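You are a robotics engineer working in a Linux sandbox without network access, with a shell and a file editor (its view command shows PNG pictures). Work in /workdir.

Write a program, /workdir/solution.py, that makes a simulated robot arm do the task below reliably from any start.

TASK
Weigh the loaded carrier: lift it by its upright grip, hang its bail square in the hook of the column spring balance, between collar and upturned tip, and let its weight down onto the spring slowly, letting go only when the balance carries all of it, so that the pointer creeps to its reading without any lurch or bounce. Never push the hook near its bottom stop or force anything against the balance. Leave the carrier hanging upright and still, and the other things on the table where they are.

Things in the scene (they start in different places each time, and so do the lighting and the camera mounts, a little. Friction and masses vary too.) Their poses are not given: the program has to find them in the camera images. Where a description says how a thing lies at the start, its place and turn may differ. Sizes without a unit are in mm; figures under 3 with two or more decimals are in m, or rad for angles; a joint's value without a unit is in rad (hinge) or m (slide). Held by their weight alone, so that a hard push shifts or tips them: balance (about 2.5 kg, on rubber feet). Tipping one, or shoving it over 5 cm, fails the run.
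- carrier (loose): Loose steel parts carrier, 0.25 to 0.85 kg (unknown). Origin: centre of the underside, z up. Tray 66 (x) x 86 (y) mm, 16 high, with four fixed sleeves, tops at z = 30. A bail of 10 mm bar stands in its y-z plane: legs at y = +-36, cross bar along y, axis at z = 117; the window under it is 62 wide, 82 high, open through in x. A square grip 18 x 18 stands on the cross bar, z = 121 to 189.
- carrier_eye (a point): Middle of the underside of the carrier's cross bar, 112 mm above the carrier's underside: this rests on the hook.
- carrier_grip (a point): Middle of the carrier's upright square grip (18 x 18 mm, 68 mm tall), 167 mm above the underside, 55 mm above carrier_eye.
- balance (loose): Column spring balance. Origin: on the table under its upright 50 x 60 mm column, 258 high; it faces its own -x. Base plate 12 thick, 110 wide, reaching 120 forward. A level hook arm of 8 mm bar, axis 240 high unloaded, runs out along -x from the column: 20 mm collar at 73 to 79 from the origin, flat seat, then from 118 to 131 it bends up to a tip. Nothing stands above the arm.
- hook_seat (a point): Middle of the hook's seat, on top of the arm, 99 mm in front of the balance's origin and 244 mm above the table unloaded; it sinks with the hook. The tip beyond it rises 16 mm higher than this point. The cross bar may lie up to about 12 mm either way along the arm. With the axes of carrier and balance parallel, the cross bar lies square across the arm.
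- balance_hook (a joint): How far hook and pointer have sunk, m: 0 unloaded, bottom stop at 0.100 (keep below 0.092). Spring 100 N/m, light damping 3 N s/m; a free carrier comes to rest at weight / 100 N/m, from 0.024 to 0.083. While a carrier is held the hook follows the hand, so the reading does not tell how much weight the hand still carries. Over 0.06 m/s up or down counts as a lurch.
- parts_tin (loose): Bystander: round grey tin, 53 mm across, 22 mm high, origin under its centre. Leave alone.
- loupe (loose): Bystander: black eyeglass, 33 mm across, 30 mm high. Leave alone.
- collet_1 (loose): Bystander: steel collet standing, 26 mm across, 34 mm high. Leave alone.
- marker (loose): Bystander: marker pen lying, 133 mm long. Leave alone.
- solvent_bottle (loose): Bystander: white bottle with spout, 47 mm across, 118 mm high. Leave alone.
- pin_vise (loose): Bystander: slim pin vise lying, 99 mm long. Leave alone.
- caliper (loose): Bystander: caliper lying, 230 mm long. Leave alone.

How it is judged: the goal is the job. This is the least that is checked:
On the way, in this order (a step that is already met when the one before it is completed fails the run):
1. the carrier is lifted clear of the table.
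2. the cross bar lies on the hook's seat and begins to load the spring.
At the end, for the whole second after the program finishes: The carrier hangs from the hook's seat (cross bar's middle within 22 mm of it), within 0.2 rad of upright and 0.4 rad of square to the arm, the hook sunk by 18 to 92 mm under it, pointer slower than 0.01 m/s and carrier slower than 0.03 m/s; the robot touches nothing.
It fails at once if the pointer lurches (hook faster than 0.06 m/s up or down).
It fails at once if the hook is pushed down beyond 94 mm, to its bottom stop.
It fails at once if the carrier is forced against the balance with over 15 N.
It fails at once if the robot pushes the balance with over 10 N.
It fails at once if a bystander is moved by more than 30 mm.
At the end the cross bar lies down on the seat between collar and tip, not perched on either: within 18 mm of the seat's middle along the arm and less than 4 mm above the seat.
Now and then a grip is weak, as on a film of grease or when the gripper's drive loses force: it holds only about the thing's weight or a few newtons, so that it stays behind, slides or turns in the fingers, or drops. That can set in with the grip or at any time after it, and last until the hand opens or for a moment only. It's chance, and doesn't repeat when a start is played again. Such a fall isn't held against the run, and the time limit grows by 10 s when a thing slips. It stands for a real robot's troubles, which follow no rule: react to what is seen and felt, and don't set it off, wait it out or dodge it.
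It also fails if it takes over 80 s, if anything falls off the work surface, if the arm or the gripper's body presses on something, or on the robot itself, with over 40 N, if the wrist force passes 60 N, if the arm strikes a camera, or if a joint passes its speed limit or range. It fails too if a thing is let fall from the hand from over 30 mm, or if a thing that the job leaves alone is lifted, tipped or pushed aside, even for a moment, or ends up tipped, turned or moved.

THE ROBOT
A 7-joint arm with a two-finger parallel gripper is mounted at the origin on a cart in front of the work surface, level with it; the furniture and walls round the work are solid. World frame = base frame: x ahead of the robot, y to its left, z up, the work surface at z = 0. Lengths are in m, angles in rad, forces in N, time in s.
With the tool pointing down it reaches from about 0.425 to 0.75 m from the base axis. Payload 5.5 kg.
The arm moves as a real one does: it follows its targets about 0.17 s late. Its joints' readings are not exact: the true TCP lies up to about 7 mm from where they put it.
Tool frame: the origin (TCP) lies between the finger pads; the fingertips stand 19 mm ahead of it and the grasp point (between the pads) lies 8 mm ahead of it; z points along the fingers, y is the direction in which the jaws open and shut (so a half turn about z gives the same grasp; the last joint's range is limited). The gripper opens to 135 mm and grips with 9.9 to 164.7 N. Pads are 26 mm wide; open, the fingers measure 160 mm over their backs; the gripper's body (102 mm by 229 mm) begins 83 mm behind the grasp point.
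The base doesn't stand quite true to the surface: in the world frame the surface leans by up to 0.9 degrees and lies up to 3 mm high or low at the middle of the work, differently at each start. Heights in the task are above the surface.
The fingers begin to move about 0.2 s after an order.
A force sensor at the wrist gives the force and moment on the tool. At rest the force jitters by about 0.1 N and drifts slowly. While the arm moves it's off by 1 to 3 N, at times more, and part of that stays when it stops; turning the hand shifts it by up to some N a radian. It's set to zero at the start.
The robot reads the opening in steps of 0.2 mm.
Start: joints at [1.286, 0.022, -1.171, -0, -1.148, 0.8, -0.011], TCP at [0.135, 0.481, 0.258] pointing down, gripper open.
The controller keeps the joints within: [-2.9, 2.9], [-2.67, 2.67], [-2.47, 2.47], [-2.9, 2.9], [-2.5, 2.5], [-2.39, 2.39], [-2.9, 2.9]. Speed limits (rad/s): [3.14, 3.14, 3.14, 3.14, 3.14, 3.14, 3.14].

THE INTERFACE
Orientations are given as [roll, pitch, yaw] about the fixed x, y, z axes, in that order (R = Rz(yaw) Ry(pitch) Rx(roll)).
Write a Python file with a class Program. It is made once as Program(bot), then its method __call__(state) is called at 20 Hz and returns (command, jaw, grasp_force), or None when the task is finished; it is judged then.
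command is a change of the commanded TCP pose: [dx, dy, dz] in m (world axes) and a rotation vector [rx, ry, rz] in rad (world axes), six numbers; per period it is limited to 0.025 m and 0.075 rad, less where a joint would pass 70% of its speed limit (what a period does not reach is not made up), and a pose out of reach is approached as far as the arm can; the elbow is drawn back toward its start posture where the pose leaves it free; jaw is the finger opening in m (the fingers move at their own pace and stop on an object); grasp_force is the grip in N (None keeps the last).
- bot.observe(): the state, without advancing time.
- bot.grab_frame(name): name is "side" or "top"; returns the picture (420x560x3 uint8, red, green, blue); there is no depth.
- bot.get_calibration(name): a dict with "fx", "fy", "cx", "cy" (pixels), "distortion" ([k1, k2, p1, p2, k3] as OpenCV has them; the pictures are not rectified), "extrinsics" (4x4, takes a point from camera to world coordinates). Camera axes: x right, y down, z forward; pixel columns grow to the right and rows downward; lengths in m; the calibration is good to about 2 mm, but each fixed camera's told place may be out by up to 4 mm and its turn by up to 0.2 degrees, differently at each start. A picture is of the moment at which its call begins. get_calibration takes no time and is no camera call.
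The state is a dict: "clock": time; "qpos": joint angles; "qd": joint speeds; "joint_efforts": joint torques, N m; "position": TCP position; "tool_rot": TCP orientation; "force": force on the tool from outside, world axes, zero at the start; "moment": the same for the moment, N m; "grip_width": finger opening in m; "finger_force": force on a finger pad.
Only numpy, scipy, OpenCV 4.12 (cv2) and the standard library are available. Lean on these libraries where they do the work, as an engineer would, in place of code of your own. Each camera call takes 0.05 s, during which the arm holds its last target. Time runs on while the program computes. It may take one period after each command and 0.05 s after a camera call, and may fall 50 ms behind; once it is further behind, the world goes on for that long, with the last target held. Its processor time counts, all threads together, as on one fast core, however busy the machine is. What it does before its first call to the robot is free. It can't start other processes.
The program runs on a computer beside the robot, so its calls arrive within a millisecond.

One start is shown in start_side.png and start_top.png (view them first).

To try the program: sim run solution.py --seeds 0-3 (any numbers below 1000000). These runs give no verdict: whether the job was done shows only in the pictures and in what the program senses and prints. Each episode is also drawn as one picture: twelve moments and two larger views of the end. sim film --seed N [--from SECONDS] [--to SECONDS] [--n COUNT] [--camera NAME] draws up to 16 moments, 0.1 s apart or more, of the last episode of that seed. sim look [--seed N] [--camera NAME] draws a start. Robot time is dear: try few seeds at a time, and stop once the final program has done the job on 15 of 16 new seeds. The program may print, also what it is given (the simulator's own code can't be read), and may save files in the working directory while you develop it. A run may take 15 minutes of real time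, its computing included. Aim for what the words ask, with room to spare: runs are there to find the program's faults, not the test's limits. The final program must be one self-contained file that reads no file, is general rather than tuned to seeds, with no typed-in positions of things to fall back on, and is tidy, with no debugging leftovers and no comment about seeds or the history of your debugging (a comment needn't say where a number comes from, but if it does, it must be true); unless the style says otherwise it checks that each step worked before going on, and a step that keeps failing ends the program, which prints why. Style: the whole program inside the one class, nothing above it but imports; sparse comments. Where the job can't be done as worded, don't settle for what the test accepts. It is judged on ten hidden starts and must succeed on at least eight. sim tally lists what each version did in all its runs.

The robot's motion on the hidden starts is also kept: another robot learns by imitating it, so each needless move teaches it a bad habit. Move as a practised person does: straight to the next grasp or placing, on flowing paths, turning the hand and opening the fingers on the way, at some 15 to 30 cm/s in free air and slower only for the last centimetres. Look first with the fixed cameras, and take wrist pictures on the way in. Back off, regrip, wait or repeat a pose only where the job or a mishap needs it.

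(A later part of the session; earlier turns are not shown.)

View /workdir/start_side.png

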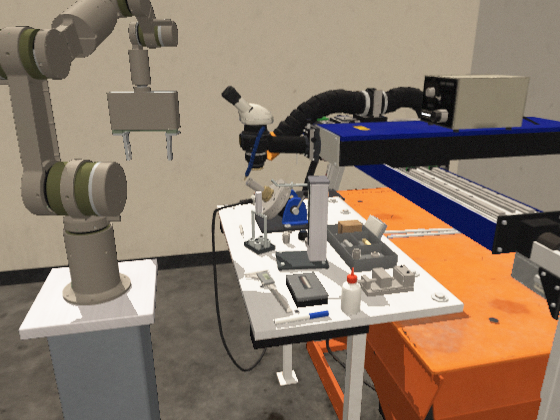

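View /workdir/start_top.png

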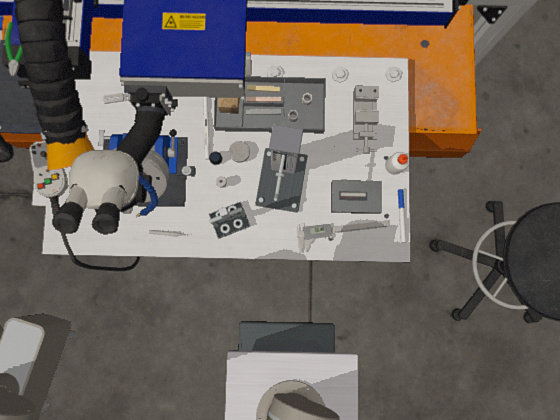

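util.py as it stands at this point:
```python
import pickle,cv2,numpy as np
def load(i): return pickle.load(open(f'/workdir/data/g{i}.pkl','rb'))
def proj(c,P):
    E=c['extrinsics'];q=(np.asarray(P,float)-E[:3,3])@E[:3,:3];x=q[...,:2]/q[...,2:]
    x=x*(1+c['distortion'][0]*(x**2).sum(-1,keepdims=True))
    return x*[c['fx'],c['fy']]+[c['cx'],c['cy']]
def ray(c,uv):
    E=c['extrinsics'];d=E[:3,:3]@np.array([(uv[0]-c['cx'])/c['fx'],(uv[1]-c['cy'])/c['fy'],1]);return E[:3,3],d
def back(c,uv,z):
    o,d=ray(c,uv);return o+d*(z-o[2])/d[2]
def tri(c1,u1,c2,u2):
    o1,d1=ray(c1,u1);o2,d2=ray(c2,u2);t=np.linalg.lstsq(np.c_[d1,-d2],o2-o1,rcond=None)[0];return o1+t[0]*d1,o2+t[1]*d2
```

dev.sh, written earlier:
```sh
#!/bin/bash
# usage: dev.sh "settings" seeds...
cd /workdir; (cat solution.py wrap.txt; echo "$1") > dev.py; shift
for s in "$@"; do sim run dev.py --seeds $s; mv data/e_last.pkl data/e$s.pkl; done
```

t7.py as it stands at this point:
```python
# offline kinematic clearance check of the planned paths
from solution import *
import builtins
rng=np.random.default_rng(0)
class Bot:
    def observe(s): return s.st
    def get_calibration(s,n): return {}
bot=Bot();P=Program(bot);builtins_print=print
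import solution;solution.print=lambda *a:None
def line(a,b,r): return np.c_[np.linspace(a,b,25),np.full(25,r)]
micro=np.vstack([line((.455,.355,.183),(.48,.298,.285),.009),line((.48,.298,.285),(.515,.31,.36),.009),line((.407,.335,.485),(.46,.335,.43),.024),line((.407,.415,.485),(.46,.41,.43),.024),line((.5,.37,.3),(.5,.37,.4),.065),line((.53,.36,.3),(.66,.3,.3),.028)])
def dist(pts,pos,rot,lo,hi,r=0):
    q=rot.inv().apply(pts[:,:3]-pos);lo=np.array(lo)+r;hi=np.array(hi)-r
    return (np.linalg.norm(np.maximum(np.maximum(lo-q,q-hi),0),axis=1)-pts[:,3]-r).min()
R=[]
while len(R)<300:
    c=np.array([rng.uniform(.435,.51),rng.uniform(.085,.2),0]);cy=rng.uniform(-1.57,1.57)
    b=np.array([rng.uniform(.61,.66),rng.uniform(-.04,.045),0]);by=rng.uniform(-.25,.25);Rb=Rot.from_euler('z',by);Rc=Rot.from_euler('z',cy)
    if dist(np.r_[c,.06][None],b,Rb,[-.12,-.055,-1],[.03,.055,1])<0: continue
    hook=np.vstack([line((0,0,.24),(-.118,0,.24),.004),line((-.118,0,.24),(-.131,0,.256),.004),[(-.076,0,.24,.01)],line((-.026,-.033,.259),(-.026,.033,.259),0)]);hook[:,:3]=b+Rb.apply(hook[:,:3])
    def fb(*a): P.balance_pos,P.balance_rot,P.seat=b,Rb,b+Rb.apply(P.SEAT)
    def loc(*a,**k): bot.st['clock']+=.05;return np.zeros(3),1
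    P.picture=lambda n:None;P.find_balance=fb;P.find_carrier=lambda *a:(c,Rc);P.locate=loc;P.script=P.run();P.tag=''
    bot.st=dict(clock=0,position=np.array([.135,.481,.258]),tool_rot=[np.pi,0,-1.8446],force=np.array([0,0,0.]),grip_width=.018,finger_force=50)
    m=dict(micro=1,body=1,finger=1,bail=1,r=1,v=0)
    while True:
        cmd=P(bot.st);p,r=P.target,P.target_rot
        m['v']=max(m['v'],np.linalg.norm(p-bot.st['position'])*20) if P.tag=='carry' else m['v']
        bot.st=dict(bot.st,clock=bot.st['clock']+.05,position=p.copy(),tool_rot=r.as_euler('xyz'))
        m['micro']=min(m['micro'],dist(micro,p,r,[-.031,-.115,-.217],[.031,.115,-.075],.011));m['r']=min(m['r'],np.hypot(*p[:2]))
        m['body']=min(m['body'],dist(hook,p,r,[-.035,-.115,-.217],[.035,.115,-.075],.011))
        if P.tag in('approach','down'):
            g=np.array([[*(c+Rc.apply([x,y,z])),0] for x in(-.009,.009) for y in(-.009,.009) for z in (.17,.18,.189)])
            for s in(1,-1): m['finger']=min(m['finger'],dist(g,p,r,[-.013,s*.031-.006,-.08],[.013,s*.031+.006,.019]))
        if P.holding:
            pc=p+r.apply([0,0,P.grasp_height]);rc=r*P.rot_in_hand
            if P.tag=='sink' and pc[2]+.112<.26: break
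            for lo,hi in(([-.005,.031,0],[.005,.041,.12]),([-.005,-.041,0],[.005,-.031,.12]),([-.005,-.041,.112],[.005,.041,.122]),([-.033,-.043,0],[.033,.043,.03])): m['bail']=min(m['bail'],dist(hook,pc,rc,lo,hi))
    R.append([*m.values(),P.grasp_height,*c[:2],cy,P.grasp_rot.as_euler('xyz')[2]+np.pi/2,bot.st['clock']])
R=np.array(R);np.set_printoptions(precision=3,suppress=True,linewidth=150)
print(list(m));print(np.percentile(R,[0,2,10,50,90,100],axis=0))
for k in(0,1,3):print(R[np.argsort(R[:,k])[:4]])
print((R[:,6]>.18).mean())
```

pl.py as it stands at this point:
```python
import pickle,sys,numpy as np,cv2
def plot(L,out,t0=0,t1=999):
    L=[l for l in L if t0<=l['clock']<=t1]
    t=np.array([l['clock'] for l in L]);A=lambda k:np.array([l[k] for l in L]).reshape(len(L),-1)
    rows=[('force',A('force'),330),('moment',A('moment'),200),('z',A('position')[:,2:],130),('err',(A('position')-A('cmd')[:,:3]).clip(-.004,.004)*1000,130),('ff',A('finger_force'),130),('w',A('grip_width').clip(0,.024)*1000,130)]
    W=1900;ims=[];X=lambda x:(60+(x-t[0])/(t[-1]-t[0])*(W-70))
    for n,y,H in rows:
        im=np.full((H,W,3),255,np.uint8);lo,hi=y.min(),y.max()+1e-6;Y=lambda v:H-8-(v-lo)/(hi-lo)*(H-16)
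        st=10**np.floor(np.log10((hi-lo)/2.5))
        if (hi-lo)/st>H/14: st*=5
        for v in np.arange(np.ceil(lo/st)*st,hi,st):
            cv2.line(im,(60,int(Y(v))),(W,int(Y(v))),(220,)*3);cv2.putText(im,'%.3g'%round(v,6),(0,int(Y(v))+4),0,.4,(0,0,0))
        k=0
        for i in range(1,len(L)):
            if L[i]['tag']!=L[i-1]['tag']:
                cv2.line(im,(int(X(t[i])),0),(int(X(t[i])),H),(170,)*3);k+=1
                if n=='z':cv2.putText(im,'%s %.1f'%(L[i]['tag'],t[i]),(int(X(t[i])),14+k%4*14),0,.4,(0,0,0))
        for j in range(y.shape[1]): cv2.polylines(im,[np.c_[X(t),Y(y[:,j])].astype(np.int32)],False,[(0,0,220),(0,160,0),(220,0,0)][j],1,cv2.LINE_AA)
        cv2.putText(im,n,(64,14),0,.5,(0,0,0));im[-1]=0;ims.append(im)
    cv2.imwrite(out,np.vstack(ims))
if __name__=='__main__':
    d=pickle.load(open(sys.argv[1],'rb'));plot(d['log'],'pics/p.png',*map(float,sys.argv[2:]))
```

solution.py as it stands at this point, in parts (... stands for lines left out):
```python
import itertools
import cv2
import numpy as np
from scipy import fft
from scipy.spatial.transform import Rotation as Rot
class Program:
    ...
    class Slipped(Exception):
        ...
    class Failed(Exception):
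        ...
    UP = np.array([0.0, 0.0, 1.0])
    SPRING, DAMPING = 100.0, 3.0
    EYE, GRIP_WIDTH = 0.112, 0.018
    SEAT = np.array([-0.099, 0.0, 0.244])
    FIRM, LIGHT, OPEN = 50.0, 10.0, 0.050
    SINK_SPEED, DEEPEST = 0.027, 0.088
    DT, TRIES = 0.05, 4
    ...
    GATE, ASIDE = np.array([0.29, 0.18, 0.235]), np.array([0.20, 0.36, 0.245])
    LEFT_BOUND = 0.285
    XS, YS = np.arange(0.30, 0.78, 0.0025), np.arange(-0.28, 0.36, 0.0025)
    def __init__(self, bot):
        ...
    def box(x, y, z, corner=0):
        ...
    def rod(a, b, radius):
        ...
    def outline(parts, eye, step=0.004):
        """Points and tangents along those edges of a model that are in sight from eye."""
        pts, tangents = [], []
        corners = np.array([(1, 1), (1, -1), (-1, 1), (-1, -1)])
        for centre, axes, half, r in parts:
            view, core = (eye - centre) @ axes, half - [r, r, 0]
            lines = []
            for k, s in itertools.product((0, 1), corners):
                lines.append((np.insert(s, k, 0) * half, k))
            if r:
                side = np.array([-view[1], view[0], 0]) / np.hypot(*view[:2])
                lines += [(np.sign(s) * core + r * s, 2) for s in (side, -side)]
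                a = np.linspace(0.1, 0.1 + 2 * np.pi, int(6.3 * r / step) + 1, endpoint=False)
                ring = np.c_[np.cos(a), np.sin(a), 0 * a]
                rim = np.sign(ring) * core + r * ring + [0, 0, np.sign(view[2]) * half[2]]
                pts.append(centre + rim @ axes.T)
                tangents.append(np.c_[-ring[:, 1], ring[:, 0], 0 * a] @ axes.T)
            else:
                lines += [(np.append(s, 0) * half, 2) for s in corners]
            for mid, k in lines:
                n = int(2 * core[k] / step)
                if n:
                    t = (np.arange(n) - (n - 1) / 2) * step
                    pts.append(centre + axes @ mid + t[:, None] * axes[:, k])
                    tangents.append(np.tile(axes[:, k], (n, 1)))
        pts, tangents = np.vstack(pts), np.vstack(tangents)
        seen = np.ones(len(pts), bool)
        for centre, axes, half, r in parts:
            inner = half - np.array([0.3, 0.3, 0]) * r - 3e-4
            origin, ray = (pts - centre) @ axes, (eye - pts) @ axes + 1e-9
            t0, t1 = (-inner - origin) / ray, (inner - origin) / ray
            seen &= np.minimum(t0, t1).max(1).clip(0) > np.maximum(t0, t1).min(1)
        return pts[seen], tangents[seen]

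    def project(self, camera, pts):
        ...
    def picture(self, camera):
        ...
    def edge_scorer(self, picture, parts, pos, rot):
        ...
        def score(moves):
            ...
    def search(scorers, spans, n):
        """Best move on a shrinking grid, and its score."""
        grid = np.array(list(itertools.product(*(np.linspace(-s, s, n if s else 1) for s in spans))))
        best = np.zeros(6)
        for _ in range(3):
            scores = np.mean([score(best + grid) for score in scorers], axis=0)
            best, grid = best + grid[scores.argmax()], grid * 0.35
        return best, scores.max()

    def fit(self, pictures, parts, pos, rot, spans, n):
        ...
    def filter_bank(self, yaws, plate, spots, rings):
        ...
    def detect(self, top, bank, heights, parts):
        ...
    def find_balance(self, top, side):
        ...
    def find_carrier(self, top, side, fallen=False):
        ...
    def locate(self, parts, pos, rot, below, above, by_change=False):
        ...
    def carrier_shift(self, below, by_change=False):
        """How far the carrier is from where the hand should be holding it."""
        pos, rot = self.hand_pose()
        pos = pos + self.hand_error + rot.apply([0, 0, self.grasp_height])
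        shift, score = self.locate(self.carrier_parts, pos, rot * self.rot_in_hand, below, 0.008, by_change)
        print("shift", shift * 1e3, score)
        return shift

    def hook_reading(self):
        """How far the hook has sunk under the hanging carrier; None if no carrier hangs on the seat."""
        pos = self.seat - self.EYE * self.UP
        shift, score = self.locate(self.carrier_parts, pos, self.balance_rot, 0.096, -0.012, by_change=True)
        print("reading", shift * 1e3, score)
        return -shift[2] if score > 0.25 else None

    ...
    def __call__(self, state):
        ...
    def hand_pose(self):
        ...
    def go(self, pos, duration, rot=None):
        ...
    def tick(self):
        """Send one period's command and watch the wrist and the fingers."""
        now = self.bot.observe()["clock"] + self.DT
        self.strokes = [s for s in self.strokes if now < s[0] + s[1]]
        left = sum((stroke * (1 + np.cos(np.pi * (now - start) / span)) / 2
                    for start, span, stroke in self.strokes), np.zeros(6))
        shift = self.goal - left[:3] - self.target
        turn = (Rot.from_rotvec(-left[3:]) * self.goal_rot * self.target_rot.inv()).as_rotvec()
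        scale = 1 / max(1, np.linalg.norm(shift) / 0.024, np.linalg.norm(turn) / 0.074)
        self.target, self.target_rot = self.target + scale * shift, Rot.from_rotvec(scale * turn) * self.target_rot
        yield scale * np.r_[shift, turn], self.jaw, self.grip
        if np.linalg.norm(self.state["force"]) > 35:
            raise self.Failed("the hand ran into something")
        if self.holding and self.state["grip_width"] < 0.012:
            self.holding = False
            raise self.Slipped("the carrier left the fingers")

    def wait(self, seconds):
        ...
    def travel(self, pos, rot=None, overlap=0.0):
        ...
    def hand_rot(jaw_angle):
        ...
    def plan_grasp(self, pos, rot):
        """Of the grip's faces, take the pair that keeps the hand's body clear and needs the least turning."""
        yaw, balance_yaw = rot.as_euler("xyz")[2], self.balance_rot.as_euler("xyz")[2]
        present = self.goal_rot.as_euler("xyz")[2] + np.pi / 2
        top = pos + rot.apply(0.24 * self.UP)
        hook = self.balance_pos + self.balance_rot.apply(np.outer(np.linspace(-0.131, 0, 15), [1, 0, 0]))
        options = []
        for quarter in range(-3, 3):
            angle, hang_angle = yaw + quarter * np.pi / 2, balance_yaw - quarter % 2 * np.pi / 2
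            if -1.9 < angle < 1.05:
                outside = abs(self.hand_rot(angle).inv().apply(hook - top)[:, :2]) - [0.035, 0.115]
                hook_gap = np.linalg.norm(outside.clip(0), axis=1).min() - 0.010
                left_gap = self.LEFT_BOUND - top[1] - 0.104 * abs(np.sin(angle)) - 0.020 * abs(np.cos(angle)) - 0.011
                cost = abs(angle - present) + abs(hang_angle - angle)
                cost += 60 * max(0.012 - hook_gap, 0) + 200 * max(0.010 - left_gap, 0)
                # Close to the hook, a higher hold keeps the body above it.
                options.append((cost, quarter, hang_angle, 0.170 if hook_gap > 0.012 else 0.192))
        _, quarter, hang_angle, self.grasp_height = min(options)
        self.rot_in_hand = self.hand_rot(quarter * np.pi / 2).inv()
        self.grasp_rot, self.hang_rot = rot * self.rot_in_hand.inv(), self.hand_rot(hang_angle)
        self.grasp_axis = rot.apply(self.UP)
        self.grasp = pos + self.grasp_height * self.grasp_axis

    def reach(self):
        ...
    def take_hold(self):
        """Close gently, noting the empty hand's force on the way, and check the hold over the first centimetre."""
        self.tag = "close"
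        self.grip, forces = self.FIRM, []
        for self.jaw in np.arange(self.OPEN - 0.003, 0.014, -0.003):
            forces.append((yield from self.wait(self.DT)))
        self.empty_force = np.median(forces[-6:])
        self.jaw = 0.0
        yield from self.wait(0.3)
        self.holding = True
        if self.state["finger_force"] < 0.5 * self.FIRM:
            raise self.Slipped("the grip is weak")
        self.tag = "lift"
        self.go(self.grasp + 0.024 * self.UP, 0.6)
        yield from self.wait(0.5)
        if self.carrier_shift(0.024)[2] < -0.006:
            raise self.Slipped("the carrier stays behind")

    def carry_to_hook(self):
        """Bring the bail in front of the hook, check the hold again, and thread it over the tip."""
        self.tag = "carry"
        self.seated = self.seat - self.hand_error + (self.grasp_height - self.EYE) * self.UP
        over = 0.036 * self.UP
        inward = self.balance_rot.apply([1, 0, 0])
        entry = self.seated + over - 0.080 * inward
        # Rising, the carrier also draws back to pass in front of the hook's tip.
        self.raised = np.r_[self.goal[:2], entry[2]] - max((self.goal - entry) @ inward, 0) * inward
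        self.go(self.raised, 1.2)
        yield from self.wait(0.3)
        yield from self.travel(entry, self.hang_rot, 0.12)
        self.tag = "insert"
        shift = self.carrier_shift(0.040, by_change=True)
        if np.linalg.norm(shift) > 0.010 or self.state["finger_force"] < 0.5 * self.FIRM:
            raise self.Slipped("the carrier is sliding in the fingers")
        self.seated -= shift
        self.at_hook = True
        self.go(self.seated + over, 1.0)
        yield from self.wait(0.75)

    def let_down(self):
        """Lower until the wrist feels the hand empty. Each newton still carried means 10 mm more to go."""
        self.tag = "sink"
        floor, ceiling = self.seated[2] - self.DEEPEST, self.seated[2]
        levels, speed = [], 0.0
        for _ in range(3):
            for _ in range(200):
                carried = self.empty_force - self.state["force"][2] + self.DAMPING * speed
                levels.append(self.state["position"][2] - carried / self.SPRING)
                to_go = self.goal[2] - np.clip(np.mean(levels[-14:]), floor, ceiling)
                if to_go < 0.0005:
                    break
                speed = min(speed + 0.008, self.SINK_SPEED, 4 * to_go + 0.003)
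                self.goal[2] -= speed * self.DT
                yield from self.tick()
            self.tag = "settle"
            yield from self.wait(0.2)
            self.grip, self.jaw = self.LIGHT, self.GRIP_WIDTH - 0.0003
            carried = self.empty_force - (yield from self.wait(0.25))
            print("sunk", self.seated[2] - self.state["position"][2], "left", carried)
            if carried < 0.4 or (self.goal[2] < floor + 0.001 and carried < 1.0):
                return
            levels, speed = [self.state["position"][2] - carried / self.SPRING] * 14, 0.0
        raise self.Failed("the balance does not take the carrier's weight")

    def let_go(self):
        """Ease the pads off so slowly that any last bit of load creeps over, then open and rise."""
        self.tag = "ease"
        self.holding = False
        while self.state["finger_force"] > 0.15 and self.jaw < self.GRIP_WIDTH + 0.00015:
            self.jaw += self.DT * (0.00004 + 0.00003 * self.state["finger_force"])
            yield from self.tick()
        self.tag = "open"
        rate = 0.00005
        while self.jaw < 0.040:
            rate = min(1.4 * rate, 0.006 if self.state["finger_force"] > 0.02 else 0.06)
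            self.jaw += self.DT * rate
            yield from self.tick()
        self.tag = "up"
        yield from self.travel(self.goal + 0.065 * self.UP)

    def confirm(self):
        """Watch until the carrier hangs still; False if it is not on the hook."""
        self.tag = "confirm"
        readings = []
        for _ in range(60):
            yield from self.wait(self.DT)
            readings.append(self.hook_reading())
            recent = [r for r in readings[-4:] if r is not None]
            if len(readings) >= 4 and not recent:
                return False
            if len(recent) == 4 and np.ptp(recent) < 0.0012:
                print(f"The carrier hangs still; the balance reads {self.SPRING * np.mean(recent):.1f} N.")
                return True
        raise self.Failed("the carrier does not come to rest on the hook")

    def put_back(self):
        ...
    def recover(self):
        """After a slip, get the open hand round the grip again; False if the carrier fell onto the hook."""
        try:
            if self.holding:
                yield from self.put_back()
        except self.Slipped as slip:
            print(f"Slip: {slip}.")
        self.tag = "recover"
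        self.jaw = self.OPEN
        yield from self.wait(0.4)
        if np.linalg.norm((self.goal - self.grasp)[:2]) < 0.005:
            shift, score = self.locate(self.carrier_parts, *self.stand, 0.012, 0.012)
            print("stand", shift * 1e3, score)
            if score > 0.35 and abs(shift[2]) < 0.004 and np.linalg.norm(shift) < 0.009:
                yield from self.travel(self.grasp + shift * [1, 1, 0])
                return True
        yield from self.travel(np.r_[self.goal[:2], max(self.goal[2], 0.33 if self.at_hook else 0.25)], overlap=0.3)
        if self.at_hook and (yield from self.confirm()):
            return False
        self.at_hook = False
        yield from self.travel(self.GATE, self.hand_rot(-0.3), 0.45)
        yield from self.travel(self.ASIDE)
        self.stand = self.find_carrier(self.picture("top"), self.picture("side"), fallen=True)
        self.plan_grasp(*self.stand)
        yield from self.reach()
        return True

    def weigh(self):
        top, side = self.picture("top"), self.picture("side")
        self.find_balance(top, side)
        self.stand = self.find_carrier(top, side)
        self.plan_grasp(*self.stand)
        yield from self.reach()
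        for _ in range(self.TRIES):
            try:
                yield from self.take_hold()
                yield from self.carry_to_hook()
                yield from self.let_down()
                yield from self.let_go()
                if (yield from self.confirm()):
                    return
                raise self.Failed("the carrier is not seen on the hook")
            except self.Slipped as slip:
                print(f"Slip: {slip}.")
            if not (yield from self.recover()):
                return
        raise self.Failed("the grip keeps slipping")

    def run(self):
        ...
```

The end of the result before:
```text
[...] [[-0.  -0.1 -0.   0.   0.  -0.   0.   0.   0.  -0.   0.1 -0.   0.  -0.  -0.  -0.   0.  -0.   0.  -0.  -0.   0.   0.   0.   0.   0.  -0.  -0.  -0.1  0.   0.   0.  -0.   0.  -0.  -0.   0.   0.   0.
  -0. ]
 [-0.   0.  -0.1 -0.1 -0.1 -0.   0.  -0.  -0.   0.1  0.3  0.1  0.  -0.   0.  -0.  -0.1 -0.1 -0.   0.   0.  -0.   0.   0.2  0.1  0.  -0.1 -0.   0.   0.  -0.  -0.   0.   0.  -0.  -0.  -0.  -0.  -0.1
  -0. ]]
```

```bash
cd /workdir; cat > t10.py <<'E'
import pickle,sys,numpy as np
for s in sys.argv[1:]:
    L=pickle.load(open(f'data/e{s}.pkl','rb'))['log'];F=lambda t:np.array([l['force'][2] for l in L if l['tag']==t])
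    i=max(k for k in range(1,len(L)) if L[k]['tag']=='close' and L[k-1]['tag']!='close')
    c=np.array([l['force'][2] for l in L[i:i+15]]);op=np.median(F('open')[-10:]);e=F('ease')
    print(s,'empty %.2f before %.2f after %.2f | sensor err %.2f true left %.2f'%(np.median(c[7:13]),e[:15].mean(),op,np.median(c[7:13])-op,op-e[:15].mean()),c.round(1),'t',round([l['clock'] for l in L if l['tag']=='up'][-1],1))
E
python3 t10.py 0 1 2 3 4 5 7 8
```

```text
0 empty -0.20 before -1.76 after -0.09 | sensor err -0.11 true left 1.68 [-0.1 -0.  -0.5 -0.9 -0.4 -0.7 -0.2 -0.2 -0.2 -0.1 -0.3 -0.3 -0.1 -0.1
 -0.1] t 14.9
1 empty 0.25 before 0.15 after 0.25 | sensor err 0.00 true left 0.09 [ 0.2 -0.1 -0.4 -0.3 -0.2 -0.   0.1  0.2  0.3  0.1  0.2  0.3  0.4  1.5
  2.1] t 24.4
2 empty 0.23 before 0.16 after 0.12 | sensor err 0.11 true left -0.05 [-0.7 -0.7 -0.1 -0.1 -0.1  0.   0.1  0.2  0.2  0.2  0.1  0.2  0.4  0.4
  1.5] t 16.0
3 empty -0.19 before -0.22 after -0.18 | sensor err -0.02 true left 0.04 [-0.4 -0.5 -0.2 -0.3 -0.3 -0.2 -0.2 -0.3 -0.2 -0.1 -0.2 -0.3 -0.2  1.2
  1.2] t 22.3
4 empty 0.23 before -1.22 after 0.05 | sensor err 0.18 true left 1.26 [-0.7 -0.1  0.   0.1  0.2  0.3  0.1  0.1  0.2  0.3  0.3  0.2  0.2  0.3
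  0.3] t 18.9
5 empty -0.24 before -0.41 after -0.08 | sensor err -0.16 true left 0.33 [-0.2  0.1  0.1  0.3 -0.1 -0.1 -0.2 -0.4 -0.2 -0.3 -0.2 -0.2 -0.2 -0.2
  1. ] t 14.7
7 empty -0.07 before -0.39 after 0.03 | sensor err -0.10 true left 0.42 [-0.7 -0.6 -0.5 -0.3 -0.4 -0.3 -0.2 -0.1 -0.1 -0.2 -0.  -0.1 -0.  -0.1
  0.2] t 17.1
8 empty -0.09 before -0.16 after -0.19 | sensor err 0.10 true left -0.03 [-0.3 -0.6 -0.1 -0.3 -0.4 -0.1 -0.1 -0.1  0.1  0.  -0.1 -0.1 -0.1 -0.1
  0. ] t 14.5
```

```bash
cd /workdir; python3 - <<'E'
t=open('tail.py').read()
def rep(a,b):
    global t
    assert a in t,a
    t=t.replace(a,b)
rep(t[t.index('        floor, ceiling ='):t.index('        raise self.Failed("the balance does not take')],'''        ceiling, floor = self.seated[2], self.seated[2] - self.DEEPEST
        levels, speed, to_go = [], 0.0, np.inf
        while to_go > 0:
            carried = self.empty_force - self.state["force"][2] + self.DAMPING * speed
            levels.append(self.state["position"][2] - carried / self.SPRING)
            to_go = self.goal[2] - np.clip(np.mean(levels[-14:]), floor, ceiling)
            speed = min(speed + 0.008, self.SINK_SPEED, 4 * max(to_go, 0) + 0.005)
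            self.goal[2] -= speed * self.DT
            yield from self.tick()
        self.tag = "settle"
        for _ in range(self.TRIES):
            yield from self.wait(0.25)
            carried = self.empty_force - (yield from self.wait(0.25))
            print("sunk", self.seated[2] - self.state["position"][2], "left", carried)
            if abs(carried) < 0.25:
                return
            lower = min(carried / self.SPRING, self.goal[2] - floor)
            duration = 0.2 + 2 * abs(lower) / self.SINK_SPEED
            self.go(self.goal - lower * self.UP, duration)
            yield from self.wait(duration)
''')
rep('''        self.holding = False
        while self.state["finger_force"] > 0.15''','''        self.holding = False
        self.grip, self.jaw = self.LIGHT, self.GRIP_WIDTH - 0.0004
        while self.state["finger_force"] > 0.15''')
rep('(0.00004 + 0.00003 * self.state["finger_force"])','(0.00003 + 0.00004 * min(self.state["finger_force"], self.LIGHT))')
rep("self.travel(self.goal + 0.065 * self.UP)","self.travel(self.goal + 0.065 * self.UP, overlap=0.2)")
rep("np.ptp(recent) < 0.0012","np.ptp(recent) < 0.0018")
rep('''        print("reading", shift * 1e3, score)\n''','''        if score < 0.35: print("reading", shift * 1e3, score)\n''')
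open('tail.py','w').write(t)
E
cat head.py tail.py > solution.py
cat > drop.txt <<'E'
AFTER=0 or 1;SNAP={}
_call=Base.__call__
def call(s,st):
    r=_call(s,st)
    if s.tag==TAG and not hasattr(s,'t0'): s.t0=st['clock']
    if r is not None and hasattr(s,'t0') and 0<=st['clock']-s.t0-T<DUR: r=(r[0],JAW,r[2])
    return r
Base.__call__=call
E
./dev.sh "$(cat drop.txt); TAG='carry';T=0.75;DUR=.3;JAW=.019" 6 2>&1 | tail -3; ./dev.sh "$(cat drop.txt)
TAG='carry';T=0.75;DUR=.3;JAW=.019" 9;  ./dev.sh "$(cat drop.txt)
TAG='insert';T=0.0;DUR=.3;JAW=.019" 10; ./dev.sh "$(cat drop.txt)
TAG='insert';T=0.7;DUR=.3;JAW=.019" 11
```

```text
    reading [-13.56   3.49 -50.  ] 0.12338864
seed 6 drawn, picture: /workdir/pics/film_23_6.png
1 run
seed 9: ran (31.04 s, 0.79 s of it while the program computed)
  peaks (forces smoothed over 0.04 s; joint_speed as a share of its limit): {'wrist_N': 8.79, 'joint_speed': 0.31}
  printed:
    hand [ 6.9  -1.16  3.5 ] 0.44113916
    shift [ 0.  0. -2.] 0.43764853
    shift [-11.78   2.26 -32.5 ] 0.20030336
    Slip: the carrier is sliding in the fingers.
    Slip: the carrier left the fingers.
    stand [  1.97  -0.35 -13.5 ] 0.526094
    hand [ 6.41 -1.07  3.  ] 0.45465285
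    shift [-0.98  0.18 -2.  ] 0.46326873
    shift [-0.49  0.09 -3.  ] 0.34234875
    sunk 0.08002193106159403 left -0.21393493983308234
    The carrier hangs still; the balance reads 7.6 N.
    FINAL eye-seat mm [  0.74  -0.01 -76.97] rot [-0.01  0.02  0.  ] 0.46295705
seed 9 drawn, picture: /workdir/pics/film_24_9.png
1 run
seed 10: ran (14.02 s, 0.52 s of it while the program computed)
  peaks (forces smoothed over 0.04 s; joint_speed as a share of its limit): {'wrist_N': 6.0, 'joint_speed': 0.41}
  printed:
    hand [ 2.47 -0.4   2.  ] 0.38437948
    shift [ 1.48 -0.26  0.  ] 0.38674408
    shift [ 0.   0.  -0.5] 0.40667504
    Slip: the carrier left the fingers.
    reading [ 10.64  -2.79 -71.5 ] 0.13601172
    reading [  8.22  -2.16 -71.  ] 0.13960639
    reading [  8.22  -2.16 -71.  ] 0.13845788
    reading [  8.22  -2.16 -71.5 ] 0.13805798
    Stopped: no standing carrier was found on the table.
    reading [ 14.99  -3.94 -45.  ] 0.029648323
seed 10 drawn, picture: /workdir/pics/film_25_10.png
1 run
seed 11: ran (14.43 s, 0.88 s of it while the program computed)
  peaks (forces smoothed over 0.04 s; joint_speed as a share of its limit): {'wrist_N': 8.93, 'joint_speed': 0.31}
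  printed:
    hand [-6.38  1.25  5.  ] 0.44990975
    shift [ 0.  0. -1.] 0.45008126
    shift [ 0.  0. -1.] 0.4261856
    Slip: the carrier left the fingers.
    The carrier hangs still; the balance reads 7.5 N.
    FINAL eye-seat mm [ -4.92   0.59 -76.38] rot [-0.02  0.06 -0.08] 0.5053209
seed 11 drawn, picture: /workdir/pics/film_26_11.png
1 run
```

```bash
cd /workdir; python3 -c "
from util import *
o=[]
for s in (6,10):
    d=pickle.load(open(f'data/e{s}.pkl','rb'));P=d['pics'];print([(p[0],p[1]) for p in P])
    t=[p for p in P if p[1]=='top'][1][3];sd=[p for p in P if p[1]=='side'][-2][3]
    o.append(np.hstack([cv2.resize(t[130:290,170:370,::-1],None,fx=4,fy=4,interpolation=cv2.INTER_CUBIC),cv2.resize(sd[160:320,190:390,::-1],None,fx=4,fy=4,interpolation=cv2.INTER_CUBIC)]))
cv2.imwrite('pics/a.png',np.vstack(o))"; sim film --seed 6 --from 5.3 --to 6.8 --n 12; sim tally
```

View /workdir/pics/a.png

```text
[('', 'top'), ('', 'side'), ('down', 'side'), ('lift', 'side'), ('recover', 'top'), ('recover', 'side'), ('after', 'side'), ('after', 'top'), ('after', 'side'), ('after', 'side')]
[('', 'top'), ('', 'side'), ('down', 'side'), ('lift', 'side'), ('insert', 'side'), ('confirm', 'side'), ('confirm', 'side'), ('confirm', 'side'), ('confirm', 'side'), ('confirm', 'top'), ('confirm', 'side'), ('after', 'side'), ('after', 'top'), ('after', 'side'), ('after', 'side')]
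picture: /workdir/pics/part_1_6.png
version 1, grab.py: 1 runs, on seeds 0; peak wrist force 0 N, highest fall 0 mm, largest shift of a thing to be left alone 0 mm
version 2, grab.py: 11 runs, on seeds 1-11; peak wrist force 0 N, highest fall 0 mm, largest shift of a thing to be left alone 0 mm
version 3, exp.py: 1 runs, on seeds 0; peak wrist force 6 N, highest fall 0 mm, largest shift of a thing to be left alone 0 mm
version 4, dev.py: 3 runs, on seeds 3-4,7; peak wrist force 8 N, highest fall 0 mm, largest shift of a thing to be left alone 0 mm
version 5, dev.py: 4 runs, on seeds 1-2,5,8; peak wrist force 31 N, highest fall 0 mm, largest shift of a thing to be left alone 0 mm
version 6, dev.py: 2 runs, on seeds 0,4; peak wrist force 5 N, highest fall 0 mm, largest shift of a thing to be left alone 0 mm
version 7, dev.py: 1 runs, on seeds 6; peak wrist force 4 N, highest fall 608 mm, largest shift of a thing to be left alone 0 mm
version 8, dev.py: 1 runs, on seeds 9; peak wrist force 9 N, highest fall 97 mm, largest shift of a thing to be left alone 306 mm
version 9, dev.py: 1 runs, on seeds 10; peak wrist force 6 N, highest fall 128 mm, largest shift of a thing to be left alone 19 mm
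version 10, dev.py: 1 runs, on seeds 11; peak wrist force 9 N, highest fall 45 mm, largest shift of a thing to be left alone 0 mm
The program as it stands hasn't run.
```

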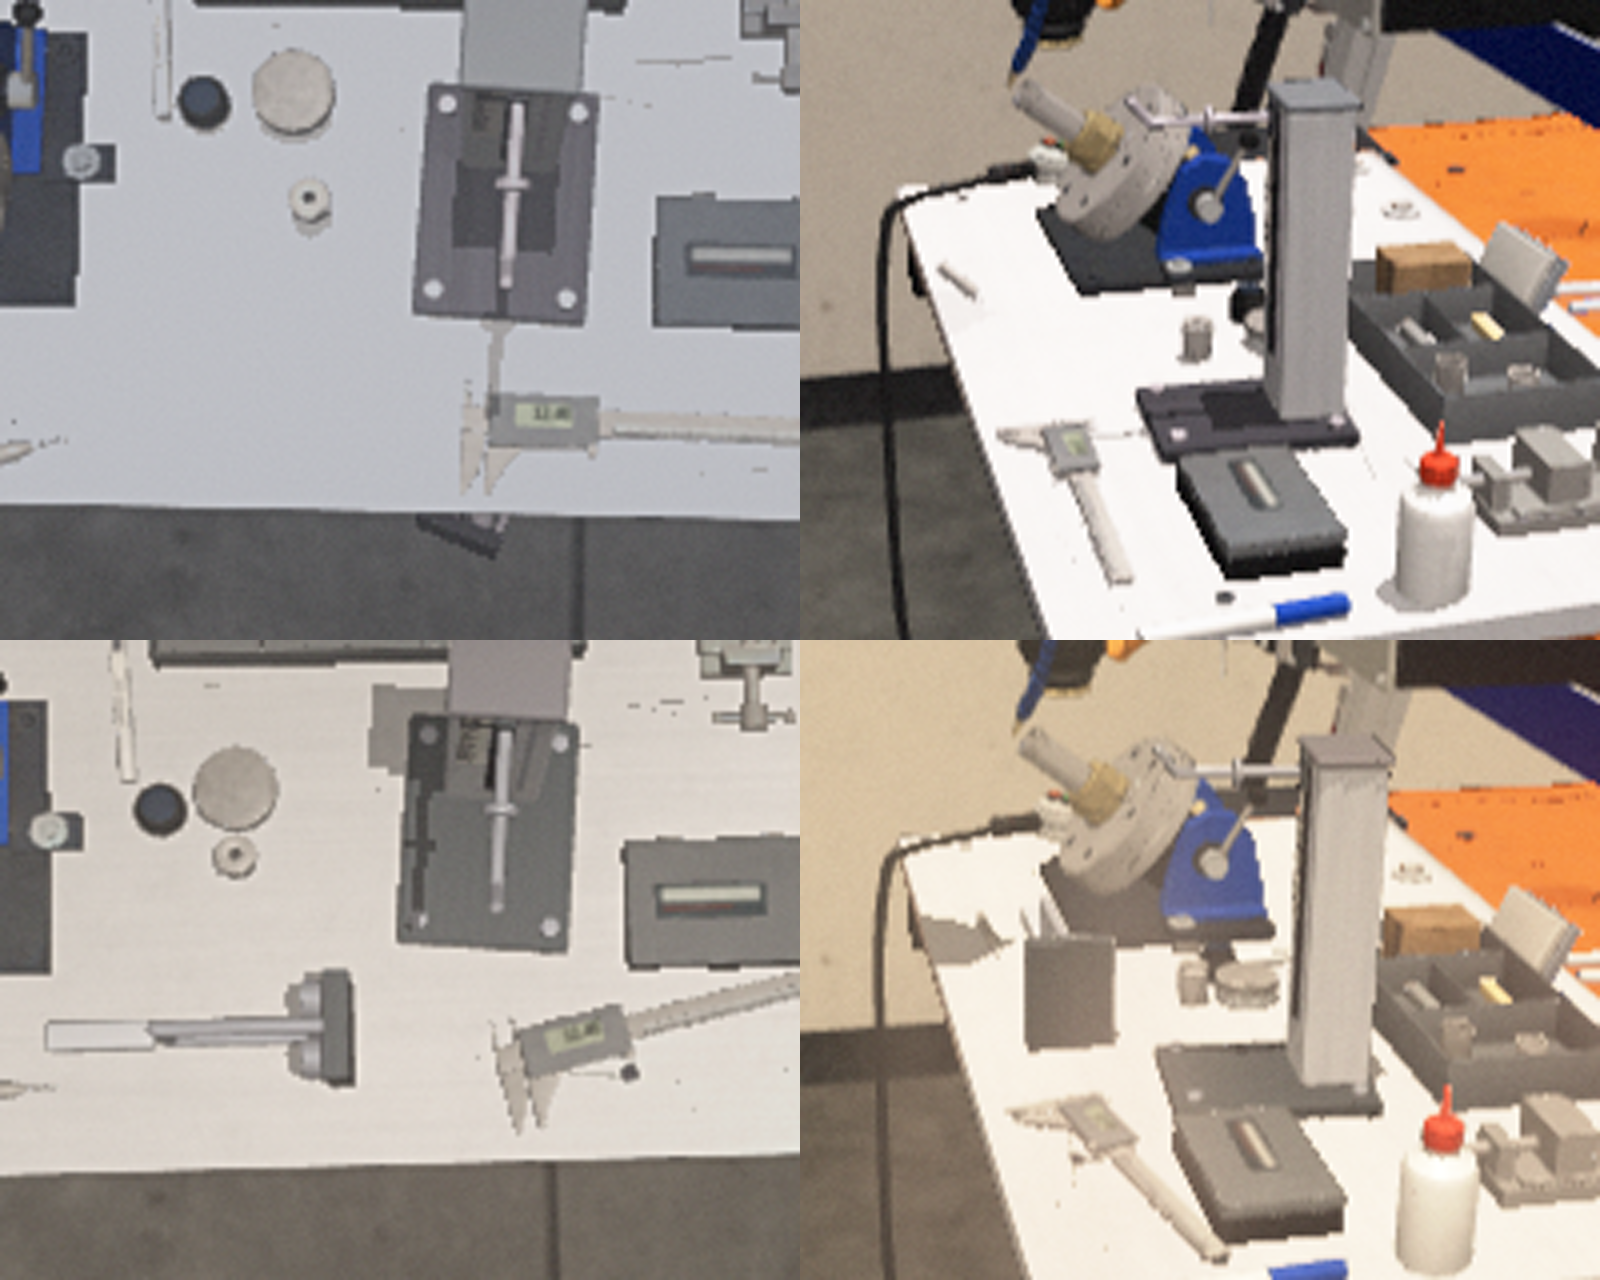

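View /workdir/pics/part_1_6.png

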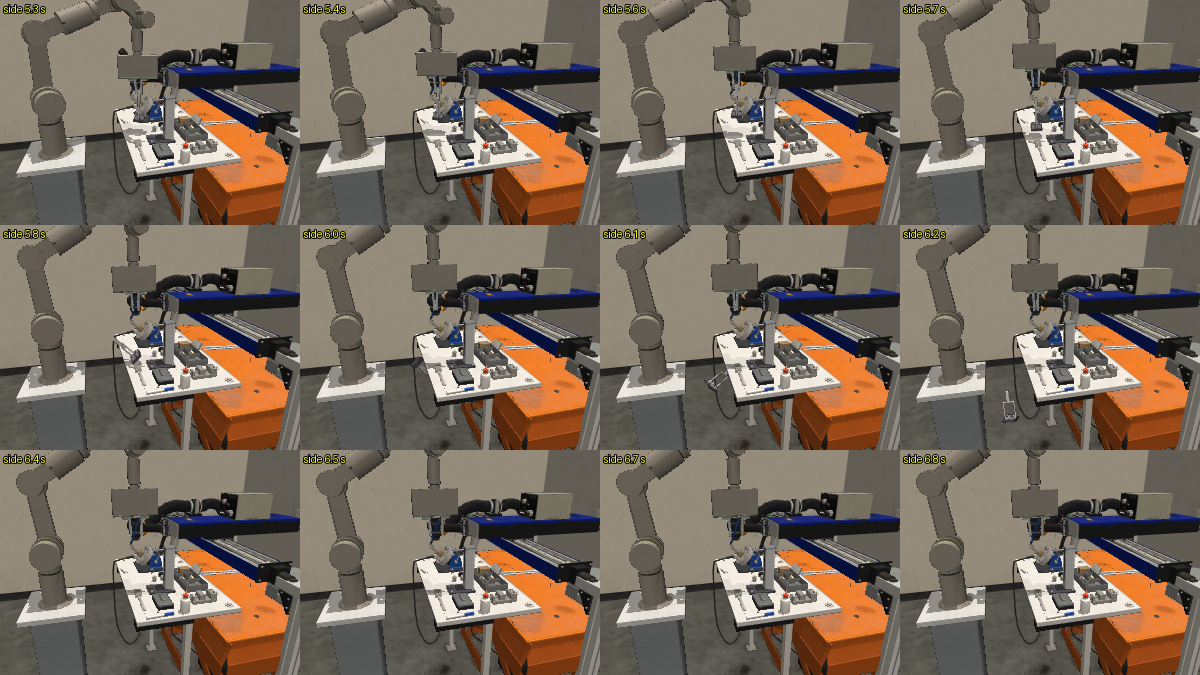

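```bash
cd /workdir; python3 - <<'E'
import re
t=open('head.py').read()+open('tail.py').read()
def rep(a,b):
    global t
    assert a in t,a
    t=t.replace(a,b)
t=re.sub(r' *self\.tag = .*\n','',t)
t=re.sub(r' *(if score < 0.35: )?print\("(shift|reading|hand|stand|sunk)".*\n','',t)
rep("0.170 if hook_gap","0.163 if hook_gap")
rep("over - 0.080 * inward","over - 0.068 * inward")
rep('''        self.go(self.raised, 1.2)
        yield from self.wait(0.3)''','''        self.go(self.raised, 1.1)
        yield from self.wait(0.45)''')
rep("self.go(self.seated + over, 1.0)\n        yield from self.wait(0.75)","self.go(self.seated + over, 0.9)\n        yield from self.wait(0.65)")
rep("self.travel(self.goal + 0.065 * self.UP, overlap=0.2)","self.travel(self.goal + 0.070 * self.UP, overlap=0.2)")
rep('''        shift, score = self.locate(self.carrier_parts, pos, rot * self.rot_in_hand, below, 0.008, by_change)
        return shift
''','''        return self.locate(self.carrier_parts, pos, rot * self.rot_in_hand, below, 0.008, by_change)[0]
''')
rep("            if abs(carried) < 0.25:\n                return\n","            if abs(carried) < 0.25:\n                return self.empty_force - carried\n")
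rep("    def let_go(self):","    def let_go(self, held_force):")
rep('''        rate = 0.00005
        while self.jaw < 0.040:''','''        rate, forces = 0.00005, []
        while self.jaw < 0.040:''')
rep('''            self.jaw += self.DT * rate
            yield from self.tick()
''','''            self.jaw += self.DT * rate
            forces.append((yield from self.wait(self.DT)))
        print(f"Let go; the hand was still carrying {np.median(forces[-10:]) - held_force:+.2f} N.")
''')
rep('''                yield from self.let_down()
                yield from self.let_go()
''','''                held_force = yield from self.let_down()
                yield from self.let_go(held_force)
''')
rep('''"""Lower until the wrist feels the hand empty. Each newton still carried means 10 mm more to go."""''','''"""Lower until the hand feels empty, each newton still carried being 10 mm to go; returns the force then."""''')
rep("        for _ in range(3):\n            scores = np.mean","        for _ in range(3):\n            scores = np.mean")
rep('''            lines = []
            for k, s in itertools.product((0, 1), corners):
                lines.append((np.insert(s, k, 0) * half, k))
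''','''            lines = [(np.insert(s, k, 0) * half, k) for k in (0, 1) for s in corners]
''')
rep('''        for self.jaw in np.arange(self.OPEN - 0.003, 0.014, -0.003):
''','''        while self.jaw > self.GRIP_WIDTH:
            self.jaw -= 0.003
''')
rep("self.empty_force = np.median(forces[-6:])","self.empty_force = np.median(forces[-5:])")
rep("        self.jaw = 0.0\n        yield from self.wait(0.3)","        self.jaw = 0.0\n        yield from self.wait(0.35)")
rep('''        if self.at_hook and (yield from self.confirm()):
            return False''','''        if self.at_hook and (yield from self.confirm()):
            print("It fell onto the hook, so it was not let down gently.")
            return False''')
open('solution.py','w').write(t)
w=open('wrap.txt').read()
w=w.replace("        s.n+=1\n","""        s.n+=1
        g=s.script;names=[]
        while g is not None: names.append(g.gi_code.co_name);g=g.gi_yieldfrom
        if s.tag!='after': s.tag=names[2] if len(names)>2 else ''
""").replace("s.tag='after';s.holding","s.tag='after';s.holding")
open('wrap.txt','w').write(w)
E
sed -i "s/P.tag=='carry'/P.holding/; s/P.tag in('approach','down')/not P.holding and P.jaw==P.OPEN/; s/P.tag=='sink' and/P.at_hook and/" t7.py; python3 t7.py | head -8
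./dev.sh "AFTER=1;SNAP={}
_c=Base.carry_to_hook;_p=Base.plan_grasp
def p(s,*a):
    _p(s,*a)
    if not hasattr(s,'did'): s.grasp=s.grasp+(0.195-s.grasp_height)*s.UP;s.grasp_height=0.195
    else: print('refound',a[0]*1e3,a[1].as_euler('xyz'),s.grasp_height)
def c(s):
    if not hasattr(s,'did'):
        s.did=1
        P=s.balance_pos+s.balance_rot.apply([-.143,.045,0])-s.hand_error
        yield from s.travel(P+[0,0,.22],s.hang_rot)
        yield from s.travel(P+[0,0,.209])
        s.holding=False;s.jaw=.09
        yield from s.wait(1)
        raise s.Slipped('test')
    yield from _c(s)
Base.carry_to_hook=c;Base.plan_grasp=p" 2; ./dev.sh "AFTER=1;SNAP={}" 6 10 12
```

```text
['micro', 'body', 'finger', 'bail', 'r', 'v']
[[ 0.015  0.007  0.016  0.006  0.362  0.205  0.163  0.435  0.086 -1.561 -1.522  7.15 ]
 [ 0.027  0.012  0.016  0.008  0.363  0.206  0.163  0.436  0.088 -1.528 -1.234  7.299]
 [ 0.033  0.026  0.016  0.013  0.365  0.207  0.163  0.441  0.102 -1.34  -0.889  7.4  ]
 [ 0.049  0.072  0.016  0.016  0.369  0.222  0.163  0.468  0.15  -0.016 -0.168  7.65 ]
 [ 0.066  0.125  0.016  0.016  0.371  0.233  0.163  0.502  0.19   1.224  0.468  8.055]
 [ 0.075  0.125  0.016  0.016  0.372  0.252  0.192  0.51   0.199  1.568  1.045  8.45 ]]
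[[ 0.015  0.125  0.016  0.016  0.371  0.238  0.163  0.48   0.198  0.648  0.648  7.85 ]
seed 2: ran (35.04 s, 1.14 s of it while the program computed)
  peaks (forces smoothed over 0.04 s; joint_speed as a share of its limit): {'wrist_N': 14.28, 'joint_speed': 0.31}
  printed:
    Slip: the carrier left the fingers.
    Slip: test.
    refound [494.35  56.98   9.56] [-0.01 -0.26 -0.17] 0.192
    Let go; the hand was still carrying -0.14 N.
    The carrier hangs still; the balance reads 5.4 N.
    FINAL eye-seat mm [  0.95  -1.71 -54.71] rot [ 0.02  0.02 -0.05] 0.4987393
seed 2 drawn, picture: /workdir/pics/film_27_2.png
1 run
seed 6: ran (19.7 s, 0.65 s of it while the program computed)
  peaks (forces smoothed over 0.04 s; joint_speed as a share of its limit): {'wrist_N': 4.21, 'joint_speed': 0.27}
  printed:
    Let go; the hand was still carrying +0.07 N.
    The carrier hangs still; the balance reads 3.1 N.
    FINAL eye-seat mm [  0.74  -1.93 -30.44] rot [ 0.02  0.02 -0.01] 0.48635042
seed 6 drawn, picture: /workdir/pics/film_28_6.png
1 run
seed 10: ran (20.82 s, 1.02 s of it while the program computed)
  peaks (forces smoothed over 0.04 s; joint_speed as a share of its limit): {'wrist_N': 6.15, 'joint_speed': 0.41}
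  printed:
    Let go; the hand was still carrying -0.23 N.
    The carrier hangs still; the balance reads 4.8 N.
    FINAL eye-seat mm [ -0.31  -0.73 -48.94] rot [ 0.01  0.03 -0.  ] 0.43105298
seed 10 drawn, picture: /workdir/pics/film_29_10.png
1 run
seed 12: ran (27.86 s, 0.71 s of it while the program computed)
  peaks (forces smoothed over 0.04 s; joint_speed as a share of its limit): {'wrist_N': 9.25, 'joint_speed': 0.28}
  printed:
    Slip: the carrier stays behind.
    Slip: the carrier stays behind.
    Let go; the hand was still carrying -0.12 N.
    The carrier hangs still; the balance reads 7.8 N.
    FINAL eye-seat mm [  0.19  -1.81 -81.13] rot [ 0.01 -0.01 -0.03] 0.5110849
seed 12 drawn, picture: /workdir/pics/film_30_12.png
1 run
```

```bash
cd /workdir; python3 - <<'E'
t=open('solution.py').read()
a='''        yield from self.wait(0.45)
        yield from self.travel(entry, self.hang_rot, 0.12)
'''
b='''        yield from self.wait(0.25)
        turning = max(0.9, (self.hang_rot * self.goal_rot.inv()).magnitude() / 1.1)
        self.go(self.goal, turning, self.hang_rot)
        yield from self.wait(0.2)
        crossing = max(0.6 + np.linalg.norm(entry - self.goal) / 0.25, turning + 0.1)
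        self.go(entry, crossing)
        yield from self.wait(0.88 * crossing)
'''
assert a in t
open('solution.py','w').write(t.replace(a,b))
E
python3 t7.py | sed -n '1,7p;16,20p'
sed -i "s/rows=\[.*/V=np.r_[0,np.linalg.norm(np.diff(A('position'),axis=0),axis=1)\/np.diff(t)][:,None];rows=[('force',A('force'),220),('z',A('position')[:,2:],110),('v',V,110),('ff',A('finger_force'),60)]/" pl.py
python3 -c "
import pickle,cv2,numpy as np
from pl import plot
o=[]
for s,T in ((12,22),(2,14),(10,16)):
    d=pickle.load(open(f'data/e{s}.pkl','rb'));plot(d['log'],'pics/p.png',0,T);o.append(cv2.imread('pics/p.png'))
cv2.imwrite('pics/p.png',np.vstack(o))"
```

View /workdir/pics/p.png

```text
['micro', 'body', 'finger', 'bail', 'r', 'v']
[[ 0.015  0.007  0.016  0.014  0.362  0.205  0.163  0.435  0.086 -1.561 -1.522  7.3  ]
 [ 0.024  0.012  0.016  0.016  0.363  0.206  0.163  0.436  0.088 -1.528 -1.234  7.35 ]
 [ 0.032  0.026  0.016  0.016  0.365  0.207  0.163  0.441  0.102 -1.34  -0.889  7.4  ]
 [ 0.048  0.072  0.016  0.016  0.369  0.222  0.163  0.468  0.15  -0.016 -0.168  7.65 ]
 [ 0.066  0.125  0.016  0.016  0.371  0.278  0.163  0.502  0.19   1.224  0.468  8.05 ]
 [ 0.076  0.125  0.016  0.016  0.372  0.336  0.192  0.51   0.199  1.568  1.045  8.35 ]]
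[[ 0.038  0.076  0.016  0.014  0.367  0.206  0.163  0.487  0.13  -1.146  0.425  8.35 ]
 [ 0.044  0.074  0.016  0.015  0.367  0.206  0.163  0.495  0.113 -1.378  0.193  8.3  ]
 [ 0.048  0.05   0.016  0.015  0.368  0.206  0.163  0.489  0.141  1.568 -0.002  8.   ]
 [ 0.051  0.024  0.016  0.015  0.366  0.206  0.163  0.441  0.122  1.499 -0.072  7.85 ]]
0.08666666666666667
```

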